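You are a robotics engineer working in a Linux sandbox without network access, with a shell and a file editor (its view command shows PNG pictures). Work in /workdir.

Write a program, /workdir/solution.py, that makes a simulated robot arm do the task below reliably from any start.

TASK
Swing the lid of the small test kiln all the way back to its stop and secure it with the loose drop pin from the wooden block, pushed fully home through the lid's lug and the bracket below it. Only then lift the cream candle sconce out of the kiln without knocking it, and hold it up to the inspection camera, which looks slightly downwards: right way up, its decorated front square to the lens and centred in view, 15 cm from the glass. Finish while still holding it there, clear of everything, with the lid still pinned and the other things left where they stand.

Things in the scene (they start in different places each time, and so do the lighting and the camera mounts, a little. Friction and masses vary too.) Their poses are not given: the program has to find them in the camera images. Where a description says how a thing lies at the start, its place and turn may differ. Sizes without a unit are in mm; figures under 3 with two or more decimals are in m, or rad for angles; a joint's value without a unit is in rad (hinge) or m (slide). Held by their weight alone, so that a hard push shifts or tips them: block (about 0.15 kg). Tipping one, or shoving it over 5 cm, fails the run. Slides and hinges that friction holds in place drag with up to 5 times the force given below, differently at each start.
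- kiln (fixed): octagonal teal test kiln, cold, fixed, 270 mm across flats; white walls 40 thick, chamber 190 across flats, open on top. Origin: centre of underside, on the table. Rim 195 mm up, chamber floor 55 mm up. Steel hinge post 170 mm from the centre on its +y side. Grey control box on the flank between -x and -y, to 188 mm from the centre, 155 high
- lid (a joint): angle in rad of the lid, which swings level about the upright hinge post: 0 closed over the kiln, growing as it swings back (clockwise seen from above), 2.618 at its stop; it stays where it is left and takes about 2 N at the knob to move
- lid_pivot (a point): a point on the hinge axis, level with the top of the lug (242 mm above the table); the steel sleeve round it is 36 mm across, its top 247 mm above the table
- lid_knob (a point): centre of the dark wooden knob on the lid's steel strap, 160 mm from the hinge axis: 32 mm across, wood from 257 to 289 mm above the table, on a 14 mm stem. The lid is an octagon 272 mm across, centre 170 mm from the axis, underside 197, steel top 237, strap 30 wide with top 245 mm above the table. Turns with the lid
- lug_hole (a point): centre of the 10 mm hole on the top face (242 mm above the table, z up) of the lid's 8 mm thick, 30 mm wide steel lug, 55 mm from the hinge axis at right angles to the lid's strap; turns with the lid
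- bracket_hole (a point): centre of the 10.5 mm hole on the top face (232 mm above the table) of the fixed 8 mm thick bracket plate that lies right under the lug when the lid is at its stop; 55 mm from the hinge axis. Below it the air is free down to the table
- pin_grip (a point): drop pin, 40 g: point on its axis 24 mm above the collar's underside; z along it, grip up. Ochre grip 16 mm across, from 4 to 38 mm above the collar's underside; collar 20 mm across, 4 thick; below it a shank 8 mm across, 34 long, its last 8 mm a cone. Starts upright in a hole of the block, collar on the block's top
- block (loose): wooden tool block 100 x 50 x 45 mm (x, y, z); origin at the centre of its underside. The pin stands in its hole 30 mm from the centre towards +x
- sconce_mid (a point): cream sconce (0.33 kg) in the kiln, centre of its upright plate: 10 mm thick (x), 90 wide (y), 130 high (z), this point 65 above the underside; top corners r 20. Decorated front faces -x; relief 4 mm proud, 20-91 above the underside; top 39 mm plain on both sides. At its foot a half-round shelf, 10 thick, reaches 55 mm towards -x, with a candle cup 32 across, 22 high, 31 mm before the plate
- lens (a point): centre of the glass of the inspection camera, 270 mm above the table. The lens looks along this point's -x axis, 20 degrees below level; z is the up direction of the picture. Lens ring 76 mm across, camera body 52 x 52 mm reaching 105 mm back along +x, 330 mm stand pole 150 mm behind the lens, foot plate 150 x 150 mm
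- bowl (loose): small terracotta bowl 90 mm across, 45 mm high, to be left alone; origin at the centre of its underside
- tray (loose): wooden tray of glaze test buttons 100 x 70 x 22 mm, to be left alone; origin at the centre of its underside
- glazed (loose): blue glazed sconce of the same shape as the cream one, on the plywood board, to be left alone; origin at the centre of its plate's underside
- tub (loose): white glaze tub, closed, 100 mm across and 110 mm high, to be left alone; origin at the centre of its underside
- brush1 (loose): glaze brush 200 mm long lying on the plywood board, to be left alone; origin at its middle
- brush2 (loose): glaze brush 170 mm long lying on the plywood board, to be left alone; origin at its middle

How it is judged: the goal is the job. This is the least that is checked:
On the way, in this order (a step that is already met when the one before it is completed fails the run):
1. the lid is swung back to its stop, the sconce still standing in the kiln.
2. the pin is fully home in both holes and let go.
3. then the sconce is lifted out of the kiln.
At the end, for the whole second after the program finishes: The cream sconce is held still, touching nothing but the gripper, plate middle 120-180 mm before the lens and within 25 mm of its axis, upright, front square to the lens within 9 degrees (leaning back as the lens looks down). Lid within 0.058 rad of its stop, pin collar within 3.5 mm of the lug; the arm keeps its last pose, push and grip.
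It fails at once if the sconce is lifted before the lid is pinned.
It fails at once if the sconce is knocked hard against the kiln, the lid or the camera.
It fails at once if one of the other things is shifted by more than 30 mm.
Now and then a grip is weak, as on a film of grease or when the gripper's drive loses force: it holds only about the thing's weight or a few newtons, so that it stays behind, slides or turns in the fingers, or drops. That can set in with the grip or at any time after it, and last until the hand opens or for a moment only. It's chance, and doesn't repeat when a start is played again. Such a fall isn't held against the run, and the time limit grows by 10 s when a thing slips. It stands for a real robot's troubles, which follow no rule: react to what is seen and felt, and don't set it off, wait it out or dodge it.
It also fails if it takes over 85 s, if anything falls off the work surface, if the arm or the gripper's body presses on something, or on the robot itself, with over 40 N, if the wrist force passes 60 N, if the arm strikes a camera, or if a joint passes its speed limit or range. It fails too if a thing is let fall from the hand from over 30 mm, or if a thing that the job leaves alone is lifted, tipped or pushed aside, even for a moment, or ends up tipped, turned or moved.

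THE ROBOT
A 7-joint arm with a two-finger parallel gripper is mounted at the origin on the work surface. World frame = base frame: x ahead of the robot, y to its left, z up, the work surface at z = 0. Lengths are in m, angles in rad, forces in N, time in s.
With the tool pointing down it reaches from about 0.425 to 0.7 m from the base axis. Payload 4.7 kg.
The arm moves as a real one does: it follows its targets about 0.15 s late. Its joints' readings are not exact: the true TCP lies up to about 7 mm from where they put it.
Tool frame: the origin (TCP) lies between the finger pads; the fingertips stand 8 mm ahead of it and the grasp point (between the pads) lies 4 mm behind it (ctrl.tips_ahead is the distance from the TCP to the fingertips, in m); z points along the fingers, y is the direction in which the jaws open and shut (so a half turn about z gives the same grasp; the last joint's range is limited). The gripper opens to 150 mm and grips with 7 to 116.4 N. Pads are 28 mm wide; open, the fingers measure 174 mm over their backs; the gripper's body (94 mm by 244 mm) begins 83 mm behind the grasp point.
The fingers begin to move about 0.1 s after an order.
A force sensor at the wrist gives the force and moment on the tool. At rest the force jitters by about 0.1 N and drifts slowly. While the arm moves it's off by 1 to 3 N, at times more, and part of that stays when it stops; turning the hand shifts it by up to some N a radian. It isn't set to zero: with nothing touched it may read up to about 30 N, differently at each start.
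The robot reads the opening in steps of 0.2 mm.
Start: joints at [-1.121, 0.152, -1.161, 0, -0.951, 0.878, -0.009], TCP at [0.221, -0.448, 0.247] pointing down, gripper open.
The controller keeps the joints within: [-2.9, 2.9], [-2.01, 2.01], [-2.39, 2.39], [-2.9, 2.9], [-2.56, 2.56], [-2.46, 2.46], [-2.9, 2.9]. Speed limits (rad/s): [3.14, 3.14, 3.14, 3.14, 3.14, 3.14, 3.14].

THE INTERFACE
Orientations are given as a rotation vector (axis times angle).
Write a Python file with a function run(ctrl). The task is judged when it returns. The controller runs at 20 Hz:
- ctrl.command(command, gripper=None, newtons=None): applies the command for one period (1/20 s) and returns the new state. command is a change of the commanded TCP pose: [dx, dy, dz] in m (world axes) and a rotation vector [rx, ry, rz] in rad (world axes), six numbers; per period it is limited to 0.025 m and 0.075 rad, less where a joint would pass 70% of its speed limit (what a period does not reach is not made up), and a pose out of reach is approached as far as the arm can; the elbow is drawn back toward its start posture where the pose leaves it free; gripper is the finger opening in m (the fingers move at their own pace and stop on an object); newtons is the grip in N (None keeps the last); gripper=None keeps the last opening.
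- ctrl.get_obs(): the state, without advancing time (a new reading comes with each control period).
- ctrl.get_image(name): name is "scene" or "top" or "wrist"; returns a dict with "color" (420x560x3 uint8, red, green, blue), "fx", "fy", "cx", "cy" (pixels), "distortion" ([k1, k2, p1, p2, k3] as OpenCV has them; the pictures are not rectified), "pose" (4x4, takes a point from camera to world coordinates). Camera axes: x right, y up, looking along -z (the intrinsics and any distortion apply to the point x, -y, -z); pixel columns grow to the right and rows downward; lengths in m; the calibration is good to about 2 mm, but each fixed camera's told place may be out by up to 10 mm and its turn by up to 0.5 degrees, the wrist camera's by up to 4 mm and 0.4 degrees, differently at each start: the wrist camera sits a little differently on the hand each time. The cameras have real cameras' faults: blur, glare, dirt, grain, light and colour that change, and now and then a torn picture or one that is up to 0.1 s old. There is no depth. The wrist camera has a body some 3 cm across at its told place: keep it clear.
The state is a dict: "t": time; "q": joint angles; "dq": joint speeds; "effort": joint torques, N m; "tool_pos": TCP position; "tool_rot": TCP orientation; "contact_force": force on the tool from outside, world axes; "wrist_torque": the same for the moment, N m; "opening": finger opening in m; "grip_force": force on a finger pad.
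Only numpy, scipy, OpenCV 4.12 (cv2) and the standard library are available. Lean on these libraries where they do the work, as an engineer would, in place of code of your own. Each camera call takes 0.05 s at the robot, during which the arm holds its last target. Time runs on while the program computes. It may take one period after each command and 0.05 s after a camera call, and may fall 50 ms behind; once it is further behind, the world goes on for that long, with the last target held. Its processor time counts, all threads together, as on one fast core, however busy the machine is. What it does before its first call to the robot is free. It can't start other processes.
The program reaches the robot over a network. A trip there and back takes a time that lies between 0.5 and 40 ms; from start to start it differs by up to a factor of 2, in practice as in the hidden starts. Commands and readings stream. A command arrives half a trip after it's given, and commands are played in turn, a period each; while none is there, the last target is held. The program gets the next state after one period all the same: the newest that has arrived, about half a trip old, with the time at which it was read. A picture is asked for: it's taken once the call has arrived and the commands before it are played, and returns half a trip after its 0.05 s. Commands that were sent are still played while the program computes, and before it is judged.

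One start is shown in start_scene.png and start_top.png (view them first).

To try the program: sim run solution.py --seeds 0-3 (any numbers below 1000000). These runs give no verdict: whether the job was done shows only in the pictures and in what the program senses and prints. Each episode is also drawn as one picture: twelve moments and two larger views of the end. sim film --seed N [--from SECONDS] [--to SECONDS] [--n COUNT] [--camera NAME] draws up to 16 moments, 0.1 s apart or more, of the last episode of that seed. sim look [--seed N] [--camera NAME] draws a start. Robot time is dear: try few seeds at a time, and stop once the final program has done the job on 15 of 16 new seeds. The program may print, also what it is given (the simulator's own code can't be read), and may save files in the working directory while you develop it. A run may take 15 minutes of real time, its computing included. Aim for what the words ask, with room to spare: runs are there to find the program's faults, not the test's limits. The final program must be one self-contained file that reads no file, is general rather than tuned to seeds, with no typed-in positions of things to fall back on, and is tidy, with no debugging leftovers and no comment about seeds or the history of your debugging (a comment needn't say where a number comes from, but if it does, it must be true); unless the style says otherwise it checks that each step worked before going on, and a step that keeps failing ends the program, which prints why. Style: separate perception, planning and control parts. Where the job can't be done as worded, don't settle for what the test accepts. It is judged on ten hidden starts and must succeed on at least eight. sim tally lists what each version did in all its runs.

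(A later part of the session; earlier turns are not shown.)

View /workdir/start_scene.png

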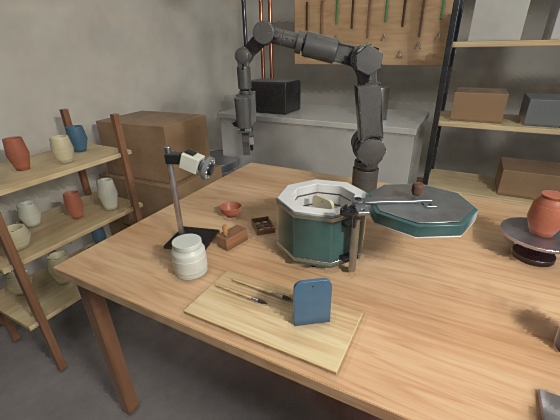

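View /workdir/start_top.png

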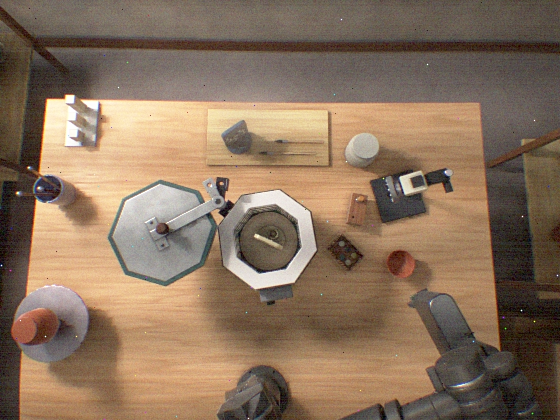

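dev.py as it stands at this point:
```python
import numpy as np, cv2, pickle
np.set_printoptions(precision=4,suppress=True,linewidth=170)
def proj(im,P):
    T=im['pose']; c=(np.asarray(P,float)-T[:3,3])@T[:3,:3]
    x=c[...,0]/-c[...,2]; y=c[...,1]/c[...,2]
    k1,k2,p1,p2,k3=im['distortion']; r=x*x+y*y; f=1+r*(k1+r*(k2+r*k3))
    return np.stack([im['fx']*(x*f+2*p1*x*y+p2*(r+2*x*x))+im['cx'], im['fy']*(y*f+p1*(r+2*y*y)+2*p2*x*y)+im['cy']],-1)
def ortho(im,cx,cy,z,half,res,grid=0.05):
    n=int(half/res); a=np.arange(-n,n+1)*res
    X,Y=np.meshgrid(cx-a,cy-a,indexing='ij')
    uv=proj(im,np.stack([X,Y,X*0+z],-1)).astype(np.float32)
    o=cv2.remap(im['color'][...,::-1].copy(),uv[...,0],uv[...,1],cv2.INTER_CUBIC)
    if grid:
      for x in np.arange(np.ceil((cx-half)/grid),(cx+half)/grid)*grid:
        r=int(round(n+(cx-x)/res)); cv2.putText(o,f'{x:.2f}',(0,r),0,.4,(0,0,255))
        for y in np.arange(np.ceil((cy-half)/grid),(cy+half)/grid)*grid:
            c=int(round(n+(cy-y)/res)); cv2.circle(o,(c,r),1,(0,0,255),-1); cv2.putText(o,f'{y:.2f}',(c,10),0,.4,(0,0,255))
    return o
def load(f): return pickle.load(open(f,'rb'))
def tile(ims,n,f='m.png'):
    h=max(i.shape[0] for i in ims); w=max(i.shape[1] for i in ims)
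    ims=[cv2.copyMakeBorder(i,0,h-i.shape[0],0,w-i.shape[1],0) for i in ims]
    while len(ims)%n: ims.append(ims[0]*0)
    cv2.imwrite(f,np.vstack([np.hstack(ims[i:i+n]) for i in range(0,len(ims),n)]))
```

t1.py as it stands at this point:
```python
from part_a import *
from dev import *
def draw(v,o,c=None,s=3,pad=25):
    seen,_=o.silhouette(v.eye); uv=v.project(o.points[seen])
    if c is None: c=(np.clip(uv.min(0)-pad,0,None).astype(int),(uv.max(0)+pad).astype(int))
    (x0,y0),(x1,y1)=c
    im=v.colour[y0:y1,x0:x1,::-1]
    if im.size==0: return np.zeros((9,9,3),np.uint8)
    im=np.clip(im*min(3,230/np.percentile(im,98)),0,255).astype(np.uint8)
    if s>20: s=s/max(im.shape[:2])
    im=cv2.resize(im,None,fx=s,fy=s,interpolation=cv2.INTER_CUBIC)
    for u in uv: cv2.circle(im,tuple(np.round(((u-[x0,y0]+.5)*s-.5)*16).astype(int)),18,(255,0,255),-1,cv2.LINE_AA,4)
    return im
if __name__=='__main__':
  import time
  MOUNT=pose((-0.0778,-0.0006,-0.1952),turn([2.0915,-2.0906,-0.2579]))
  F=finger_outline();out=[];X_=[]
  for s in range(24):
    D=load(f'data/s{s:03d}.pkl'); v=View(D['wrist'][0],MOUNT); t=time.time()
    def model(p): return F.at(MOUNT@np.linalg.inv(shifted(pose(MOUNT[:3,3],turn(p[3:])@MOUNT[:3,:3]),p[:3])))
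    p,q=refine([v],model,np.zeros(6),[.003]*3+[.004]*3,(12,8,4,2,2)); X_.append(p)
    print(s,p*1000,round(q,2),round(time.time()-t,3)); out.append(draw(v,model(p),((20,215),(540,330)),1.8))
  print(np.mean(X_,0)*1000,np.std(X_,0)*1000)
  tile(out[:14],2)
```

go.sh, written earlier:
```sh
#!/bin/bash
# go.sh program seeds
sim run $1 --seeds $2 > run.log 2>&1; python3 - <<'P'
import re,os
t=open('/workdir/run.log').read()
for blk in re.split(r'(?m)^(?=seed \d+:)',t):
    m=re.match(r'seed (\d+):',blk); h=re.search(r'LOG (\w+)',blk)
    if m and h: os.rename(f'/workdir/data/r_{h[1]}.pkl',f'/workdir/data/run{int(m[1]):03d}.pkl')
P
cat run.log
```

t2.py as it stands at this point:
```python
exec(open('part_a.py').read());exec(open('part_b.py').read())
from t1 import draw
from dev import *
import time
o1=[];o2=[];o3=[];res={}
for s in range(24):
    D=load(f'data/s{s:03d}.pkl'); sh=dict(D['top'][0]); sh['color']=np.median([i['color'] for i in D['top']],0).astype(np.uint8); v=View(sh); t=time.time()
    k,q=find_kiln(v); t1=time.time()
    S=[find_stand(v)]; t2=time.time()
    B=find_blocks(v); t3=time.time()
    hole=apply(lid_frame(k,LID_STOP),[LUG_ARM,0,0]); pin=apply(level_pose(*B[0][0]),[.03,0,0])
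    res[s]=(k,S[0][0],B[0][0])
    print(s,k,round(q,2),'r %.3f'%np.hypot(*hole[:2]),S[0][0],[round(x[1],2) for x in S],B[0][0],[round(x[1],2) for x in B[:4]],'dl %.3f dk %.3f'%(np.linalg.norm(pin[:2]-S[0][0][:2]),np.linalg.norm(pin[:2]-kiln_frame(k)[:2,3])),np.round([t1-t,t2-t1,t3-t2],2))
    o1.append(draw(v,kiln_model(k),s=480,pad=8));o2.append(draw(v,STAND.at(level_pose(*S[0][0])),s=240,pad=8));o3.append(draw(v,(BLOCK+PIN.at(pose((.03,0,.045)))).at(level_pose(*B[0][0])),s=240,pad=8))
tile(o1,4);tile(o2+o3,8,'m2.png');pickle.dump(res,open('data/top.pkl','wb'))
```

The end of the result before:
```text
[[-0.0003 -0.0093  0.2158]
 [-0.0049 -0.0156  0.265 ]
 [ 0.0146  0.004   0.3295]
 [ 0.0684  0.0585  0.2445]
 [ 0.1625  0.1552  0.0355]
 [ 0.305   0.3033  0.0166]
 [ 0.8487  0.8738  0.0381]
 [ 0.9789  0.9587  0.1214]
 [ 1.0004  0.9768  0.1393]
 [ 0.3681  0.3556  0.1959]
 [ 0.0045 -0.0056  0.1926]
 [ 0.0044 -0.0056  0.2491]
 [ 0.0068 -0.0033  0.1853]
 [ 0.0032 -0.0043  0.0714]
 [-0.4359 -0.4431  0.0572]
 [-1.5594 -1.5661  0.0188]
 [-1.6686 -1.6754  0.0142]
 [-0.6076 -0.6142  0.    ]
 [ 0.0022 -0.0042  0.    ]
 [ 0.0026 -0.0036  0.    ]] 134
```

```bash
cd /workdir; ./go.sh p_spin.py 1,4,9 || true; python3 -c "
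from dev import *
import glob
out=[]
for f in sorted(glob.glob('data/run*')):
    L,I,_=load(f); out+=[i['color'][...,::-1] for n,o,i in I[4::2]]
tile([cv2.resize(o,None,fx=.6,fy=.6,interpolation=cv2.INTER_AREA) for o in out],6)"
```

View /workdir/m.png

```text
seed 1: ran (16.02 s, 0.62 s of it while the program computed)
  peaks (forces smoothed over 0.04 s; joint_speed as a share of its limit): {'wrist_N': 8.63, 'joint_speed': 0.59}
  printed:
    True 1.32 1.05 2.38 4.03 [ 0.4756 -0.3658  0.3518] [-0.0002 -0.0008 -0.    ] (np.float64(0.0011538730298228303), np.float64(0.10444584518954758)) [-0.6648  0.3664 -0.7016  0.0003 -0.8223  1.1307 -0.0065]
    True 4.03 1.25 5.41 5.96 [ 0.5399 -0.1646  0.1298] [0.0002 0.0005 0.0002] (np.float64(0.0011728422625751644), np.float64(0.21439728758440146)) [-0.303   0.3372 -1.2226 -0.0002 -0.8245  0.7568 -0.0061]
    True 5.96 1.75 7.84 8.34 [0.4462 0.2036 0.341 ] [-0.0005  0.0002 -0.0007] (np.float64(2.4), np.float64(0.16047983940067256)) [ 0.4178  0.1721 -0.9212  0.0019 -0.9703  1.0789  2.3941]
    True 8.34 1.7 10.17 10.42 [0.4462 0.2036 0.341 ] [-0.0002  0.0002 -0.0001] (np.float64(0.8), np.float64(0.16047983940067256)) [ 0.4188  0.1723 -0.9198  0.0006 -0.9691  1.0804  0.7874]
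    True 10.42 1.7 12.25 12.5 [0.4462 0.2036 0.341 ] [ 0.0001 -0.0001 -0.    ] (np.float64(-0.8), np.float64(0.16047983940067256)) [ 0.4188  0.1723 -0.9198 -0.0004 -0.9687  1.0805 -0.8082]
    True 12.5 1.7 14.33 14.58 [0.4462 0.2036 0.341 ] [ 0.      0.0002 -0.    ] (np.float64(-2.3999999999999995), np.float64(0.16047983940067256)) [ 0.4195  0.1723 -0.9198 -0.0004 -0.9686  1.0805 -2.408 ]
    LOG 0ffcc5 t=14.7
seed 4: ran (15.5 s, 0.64 s of it while the program computed)
  peaks (forces smoothed over 0.04 s; joint_speed as a share of its limit): {'wrist_N': 6.39, 'joint_speed': 0.68}
  printed:
    True 1.35 1.0 2.35 3.75 [ 0.4388 -0.3367  0.3508] [-0.0001 -0.0018  0.0006] (np.float64(0.0012706061900371332), np.float64(0.14064398088924934)) [-0.6654  0.2255 -0.8578 -0.0003 -0.8957  1.04   -0.007 ]
    True 3.75 1.0 4.88 5.33 [ 0.3994 -0.2522  0.1086] [ 0.0004 -0.0005  0.0002] (np.float64(0.0018823431979067549), np.float64(0.3867198604615856)) [-0.5779 -0.1457 -1.8057  0.0051 -0.8591  0.3809 -0.0111]
    True 5.33 1.85 7.32 7.72 [0.5535 0.1907 0.341 ] [ 0.0001 -0.0019  0.0004] (np.float64(2.4), np.float64(0.08792749732127814)) [ 0.3223  0.4589 -0.5974 -0.0021 -0.825   1.26    2.3962]
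    True 7.72 1.7 9.54 9.89 [0.5535 0.1907 0.341 ] [ 0.0002 -0.0008 -0.    ] (np.float64(0.7999999999999998), np.float64(0.08792749732127814)) [ 0.3232  0.4552 -0.608  -0.0009 -0.8062  1.2719  0.7887]
    True 9.89 1.7 11.72 11.97 [0.5535 0.1907 0.341 ] [-0.0004 -0.001   0.0001] (np.float64(-0.8000000000000002), np.float64(0.08792749732127814)) [ 0.3232  0.4501 -0.6161 -0.0009 -0.8004  1.2741 -0.8073]
    True 11.97 1.7 13.81 14.06 [0.5535 0.1907 0.341 ] [-0.0011 -0.0008  0.0003] (np.float64(-2.4), np.float64(0.08792749732127814)) [ 0.322   0.4501 -0.6164  0.0017 -0.7975  1.2788 -2.4073]
    LOG 340a81 t=14.2
seed 9: ran (16.98 s, 0.68 s of it while the program computed)
  peaks (forces smoothed over 0.04 s; joint_speed as a share of its limit): {'wrist_N': 6.32, 'joint_speed': 0.67}
  printed:
    True 1.38 1.05 2.42 4.42 [ 0.485  -0.4426  0.3511] [0.0004 0.0016 0.0003] (np.float64(0.0010507200435977953), np.float64(0.060505974000739426)) [-0.7453  0.5529 -0.4847  0.0014 -0.6912  1.2929 -0.0059]
    True 4.42 1.25 5.8 6.75 [ 0.2507 -0.2612  0.1295] [-0.0005 -0.0003  0.0002] (np.float64(0.0018459960348098136), np.float64(0.39303491431720117)) [-0.8186 -0.2201 -1.7783 -0.0013 -0.9918  0.5911 -0.0109]
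    True 6.75 1.8 8.68 9.18 [0.5828 0.0313 0.341 ] [-0.0009 -0.0011 -0.0005] (np.float64(2.4), np.float64(0.08934769873490933)) [ 0.0431  0.4493 -0.6131  0.0013 -0.8223  1.2573  2.3928]
    True 9.18 1.7 11.0 11.25 [0.5828 0.0313 0.341 ] [0.0001 0.0008 0.001 ] (np.float64(0.8000000000000002), np.float64(0.08934769873490933)) [ 0.0457  0.4493 -0.6131  0.0021 -0.8084  1.2694  0.7879]
    True 11.25 1.7 13.07 13.47 [0.5828 0.0313 0.341 ] [-0.0013 -0.0004 -0.0007] (np.float64(-0.8), np.float64(0.08934769873490933)) [ 0.0467  0.4444 -0.6247 -0.0025 -0.8043  1.2699 -0.8082]
    True 13.47 1.7 15.3 15.55 [0.5828 0.0313 0.341 ] [-0.0014 -0.0005 -0.0003] (np.float64(-2.4), np.float64(0.08934769873490933)) [ 0.0467  0.4414 -0.628  -0.0025 -0.8032  1.2685 -2.4077]
    LOG aca587 t=15.7
seed 1 drawn, picture: /workdir/pics/film_30_1.png
seed 4 drawn, picture: /workdir/pics/film_30_4.png
seed 9 drawn, picture: /workdir/pics/film_30_9.png
3 run
```

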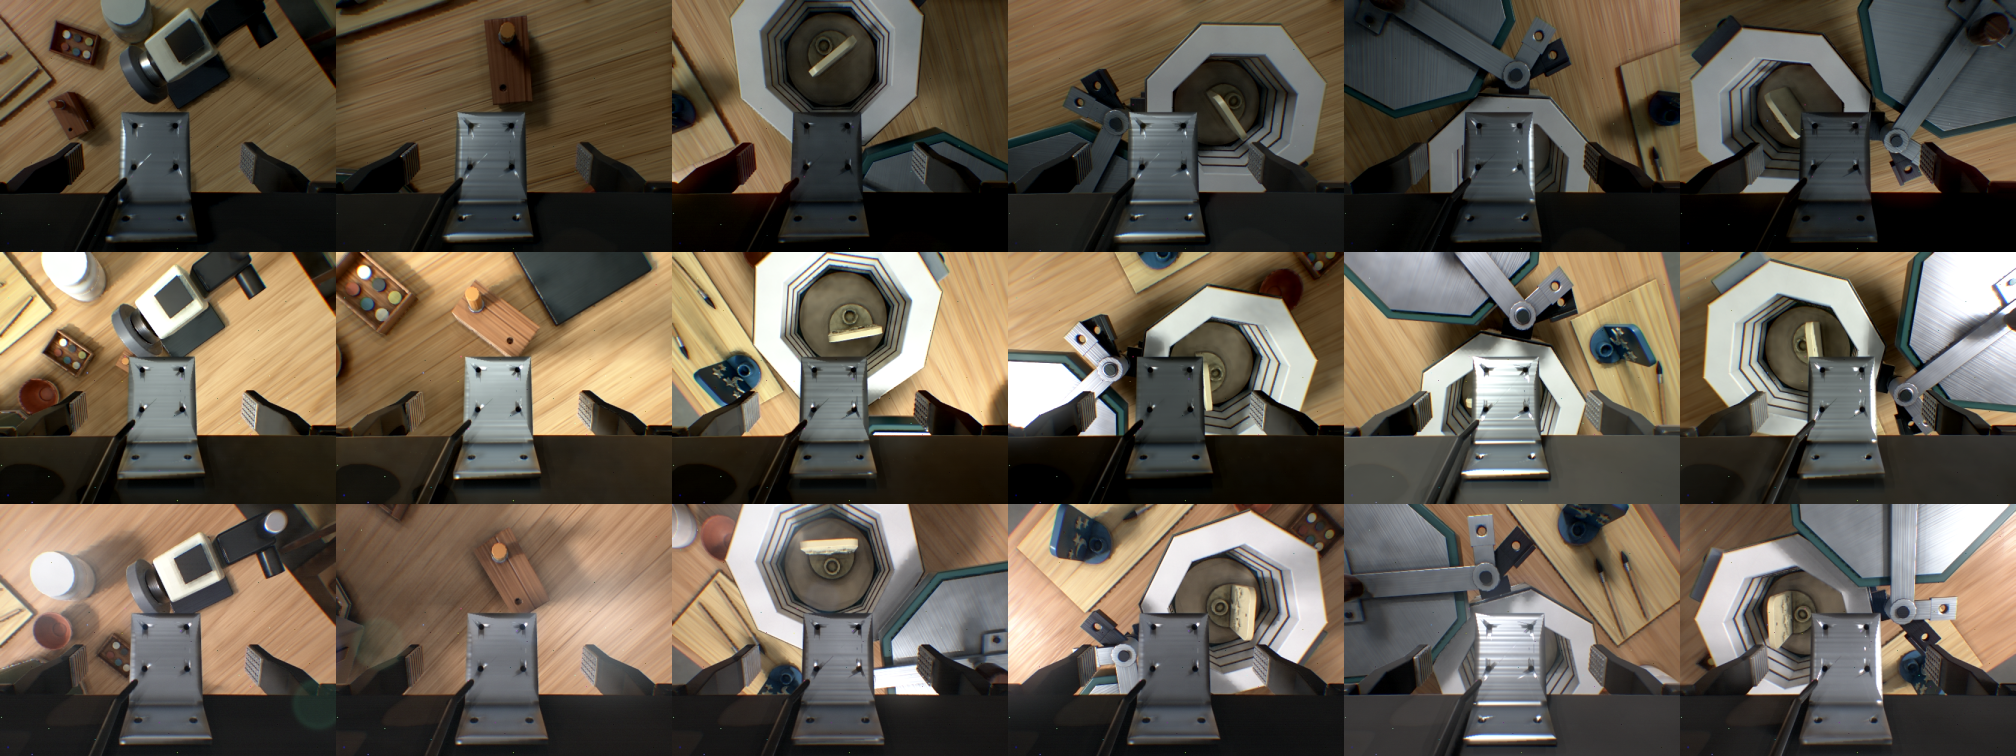

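```bash
cd /workdir; cat > t3.py <<'E'
exec(open('part_a.py').read());exec(open('part_b.py').read());exec(open('part_c.py').read())
from t1 import draw
from dev import *
top=load('data/top.pkl')
MOUNT=pose((-0.0778,-0.0006,-0.1952),turn([2.0915,-2.0906,-0.2579]))
def mnt(p): return pose(MOUNT[:3,3]+p[:3],turn(p[3:])@MOUNT[:3,:3])
hid=np.zeros((420,560),bool);hid[168:,195:345]=1;hid[305:]=1;hid[225:,:155]=1;hid[225:,392:]=1
out=[];RES={}
for s in (1,4,9):
    L,I,_=load(f'data/run{s:03d}.pkl'); W=[i for n,o,i in I if n=='wrist']
    fv=[View(w,MOUNT) for w in W[:5]]
    pf,q=refine(fv,lambda p:FINGERS.at(MOUNT@np.linalg.inv(mnt(p))),np.zeros(6),[.003]*3+[.004]*3,(12,8,4,2,2))
    tools=[w['pose']@np.linalg.inv(MOUNT) for w in W[6::2]]
    V=[View(w,T@mnt(pf),hid) for w,T in zip(W[6::2],tools)]
    h=top[s][0].copy()
    pl=search(V[2],kiln_model([0,0,0,0,h[4]]),[h[0],h[1],0],.03,angles(5,h[3],.04),.002)[0]
    h,_=refine(V[2:3],kiln_model,np.r_[pl,h[4]],(.01,.01,.01,.05,.05),(6,4,3,2))
    h,_=refine(V,kiln_model,h,(.01,.01,.01,.05,.05),(8,6,4,3))
    def res(x,M=None):
        for v,T in zip(V,tools): v.frame=pose(h[:3]+[0,0,.2],turn([x[5],x[6],0]))@pose(-h[:3]-[0,0,.2])@T@mnt(x[7:])
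        o=kiln_model(x[:5])
        if M is None: return o
        return np.concatenate([c*np.sum((v.project(o.points[i])-f)*a,1) for v,(i,f,a,c) in zip(V,M)]+[[(x[9]-pf[2])*1e4,x[12]*10]])
    x=np.r_[h,0,0,pf]
    for r in (6,4,3,2,2):
        o=res(x);M=[v.edges_near(o,r) for v in V]
        x=least_squares(res,x,args=(M,),loss='cauchy',f_scale=.3*r,x_scale=.001).x
    o=res(x)
    print(s,'finger',pf*1e3,q,'\n   spin',x[7:]*1e3,'hinge',x[:7],[round(v.support(o),2) for v in V])
    tgt=MOUNT[:3,3]+.25*unit(MOUNT[:3,:3]@[0,.25,-1])
    for nm,t in(('tgt',tgt),('tcp',np.zeros(3))): print('   ',nm,'error of finger calib',1e3*(apply(mnt(pf)@np.linalg.inv(mnt(x[7:])),t)-t))
    RES[s]=x[7:]
    out+=[draw(v,o,((0,0),(560,310)),1.6) for v in V[1:3]]
tile(out,2); pickle.dump(RES,open('data/mounts.pkl','wb'))
L,I,_=load('data/run009.pkl')
for l in L[:75:2]: print(round(l[0]['t'],2),l[0]['tool_pos'],l[1])
E
python3 t3.py
```

View /workdir/m.png

```text
1 finger [-3.906  -2.9149  0.2873  3.6385  2.8057 -0.3265] 0.8738673123355515 
   spin [  1.8385  -1.4724   0.2873   1.7648 -11.0966 -25.3206] hinge [ 0.4803  0.27   -0.0015 -0.3618  2.0712 -0.0058  0.0065] [0.68, 0.69, 0.58, 0.66]
    tgt error of finger calib [-2.3139 -1.9206  0.0028]
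    tcp error of finger calib [-3.1222  0.1193 -1.0653]
4 finger [-1.1514 -0.5701 -3.0576  2.4693  1.1693  1.803 ] 0.7804347268901278 
   spin [ 1.4785 -1.9276 -3.0576  2.3448 -4.0869 19.256 ] hinge [ 0.6061  0.2589 -0.004  -0.6514  2.2487  0.0029  0.0014] [0.77, 0.62, 0.66, 0.65]
    tgt error of finger calib [-1.2615  1.3421  0.0039]
    tcp error of finger calib [-1.5524 -0.0052 -0.4055]
9 finger [-2.5401  1.1632  1.6733  1.1441  5.8805 -1.5262] 0.806951217168911 
   spin [  0.4233 -11.4483   1.6733  -0.1927   2.6576 159.5819] hinge [ 0.6173  0.1024 -0.0035 -0.6     1.7798 -0.0007  0.0031] [0.71, 0.77, 0.58, 0.58]
    tgt error of finger calib [-0.3298 12.2385  0.0065]
    tcp error of finger calib [-1.4104 -0.1743 -0.2536]
0.91 [ 0.2211 -0.4439  0.238 ] [0. 0. 0. 0. 0. 0.]
1.01 [ 0.2212 -0.4441  0.2383] [0. 0. 0. 0. 0. 0.]
1.11 [ 0.2212 -0.4441  0.2384] [0. 0. 0. 0. 0. 0.]
1.21 [ 0.2211 -0.444   0.2381] [0. 0. 0. 0. 0. 0.]
1.38 [ 0.2211 -0.444   0.2382] [0. 0. 0. 0. 0. 0.]
1.48 [ 0.2211 -0.444   0.2382] [ 0.0018  0.      0.0008 -0.0007 -0.0007  0.0026]
1.57 [ 0.2213 -0.444   0.2384] [ 0.0083  0.      0.0035 -0.0031 -0.003   0.0116]
1.68 [ 0.2224 -0.4439  0.2435] [ 0.0162  0.0001  0.0069 -0.0062 -0.0057  0.0227]
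1.77 [ 0.2426 -0.4465  0.2553] [ 0.0203  0.0001  0.0087 -0.0082 -0.0068  0.0285]
1.88 [ 0.2752 -0.4473  0.2695] [ 0.0207  0.0001  0.0088 -0.0087 -0.0065  0.029 ]
1.98 [ 0.3173 -0.4464  0.2863] [ 0.0207  0.0001  0.0088 -0.0092 -0.006   0.029 ]
2.08 [ 0.359  -0.4461  0.3038] [ 0.0199  0.0001  0.0085 -0.0092 -0.0054  0.0279]
2.17 [ 0.4008 -0.4458  0.3212] [ 0.0152  0.0001  0.0065 -0.0073 -0.0038  0.0212]
2.27 [ 0.4404 -0.4436  0.3366] [ 0.0073  0.      0.0031 -0.0036 -0.0018  0.0102]
2.38 [ 0.4713 -0.4381  0.347 ] [ 0.0015  0.      0.0006 -0.0007 -0.0003  0.002 ]
2.48 [ 0.4824 -0.439   0.3519] [0. 0. 0. 0. 0. 0.]
2.58 [ 0.4862 -0.4398  0.3543] [0. 0. 0. 0. 0. 0.]
2.67 [ 0.4859 -0.4426  0.3568] [0. 0. 0. 0. 0. 0.]
2.77 [ 0.4859 -0.4441  0.3577] [0. 0. 0. 0. 0. 0.]
2.88 [ 0.486  -0.445   0.3581] [0. 0. 0. 0. 0. 0.]
2.98 [ 0.486  -0.446   0.3584] [0. 0. 0. 0. 0. 0.]
3.08 [ 0.486  -0.4467  0.3589] [0. 0. 0. 0. 0. 0.]
3.17 [ 0.4861 -0.4472  0.3591] [0. 0. 0. 0. 0. 0.]
3.27 [ 0.4863 -0.4476  0.3595] [0. 0. 0. 0. 0. 0.]
3.38 [ 0.4861 -0.4475  0.3592] [-0.0006  0.0025 -0.0041  0.0079  0.0054  0.0004]
3.48 [ 0.4851 -0.4466  0.358 ] [0. 0. 0. 0. 0. 0.]
3.58 [ 0.4834 -0.445   0.353 ] [0. 0. 0. 0. 0. 0.]
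3.67 [ 0.4827 -0.4444  0.3513] [0. 0. 0. 0. 0. 0.]
3.77 [ 0.4828 -0.4437  0.3515] [0. 0. 0. 0. 0. 0.]
3.88 [ 0.4829 -0.4432  0.3513] [0. 0. 0. 0. 0. 0.]
3.98 [ 0.4829 -0.4428  0.3511] [0. 0. 0. 0. 0. 0.]
4.08 [ 0.4829 -0.4426  0.3509] [0. 0. 0. 0. 0. 0.]
4.17 [ 0.4832 -0.442   0.3508] [0. 0. 0. 0. 0. 0.]
4.28 [ 0.4842 -0.4412  0.3509] [0. 0. 0. 0. 0. 0.]
4.38 [ 0.4853 -0.441   0.3513] [0. 0. 0. 0. 0. 0.]
4.6 [ 0.4857 -0.4412  0.3517] [-0.0003  0.0002 -0.0003  0.0001  0.0001 -0.0001]
4.7 [ 0.4858 -0.4412  0.3518] [-0.0031  0.0024 -0.003   0.0012  0.0011 -0.0009]
4.8 [ 0.4846 -0.4402  0.348 ] [-0.0086  0.0066 -0.0081  0.0032  0.003  -0.0024]
```

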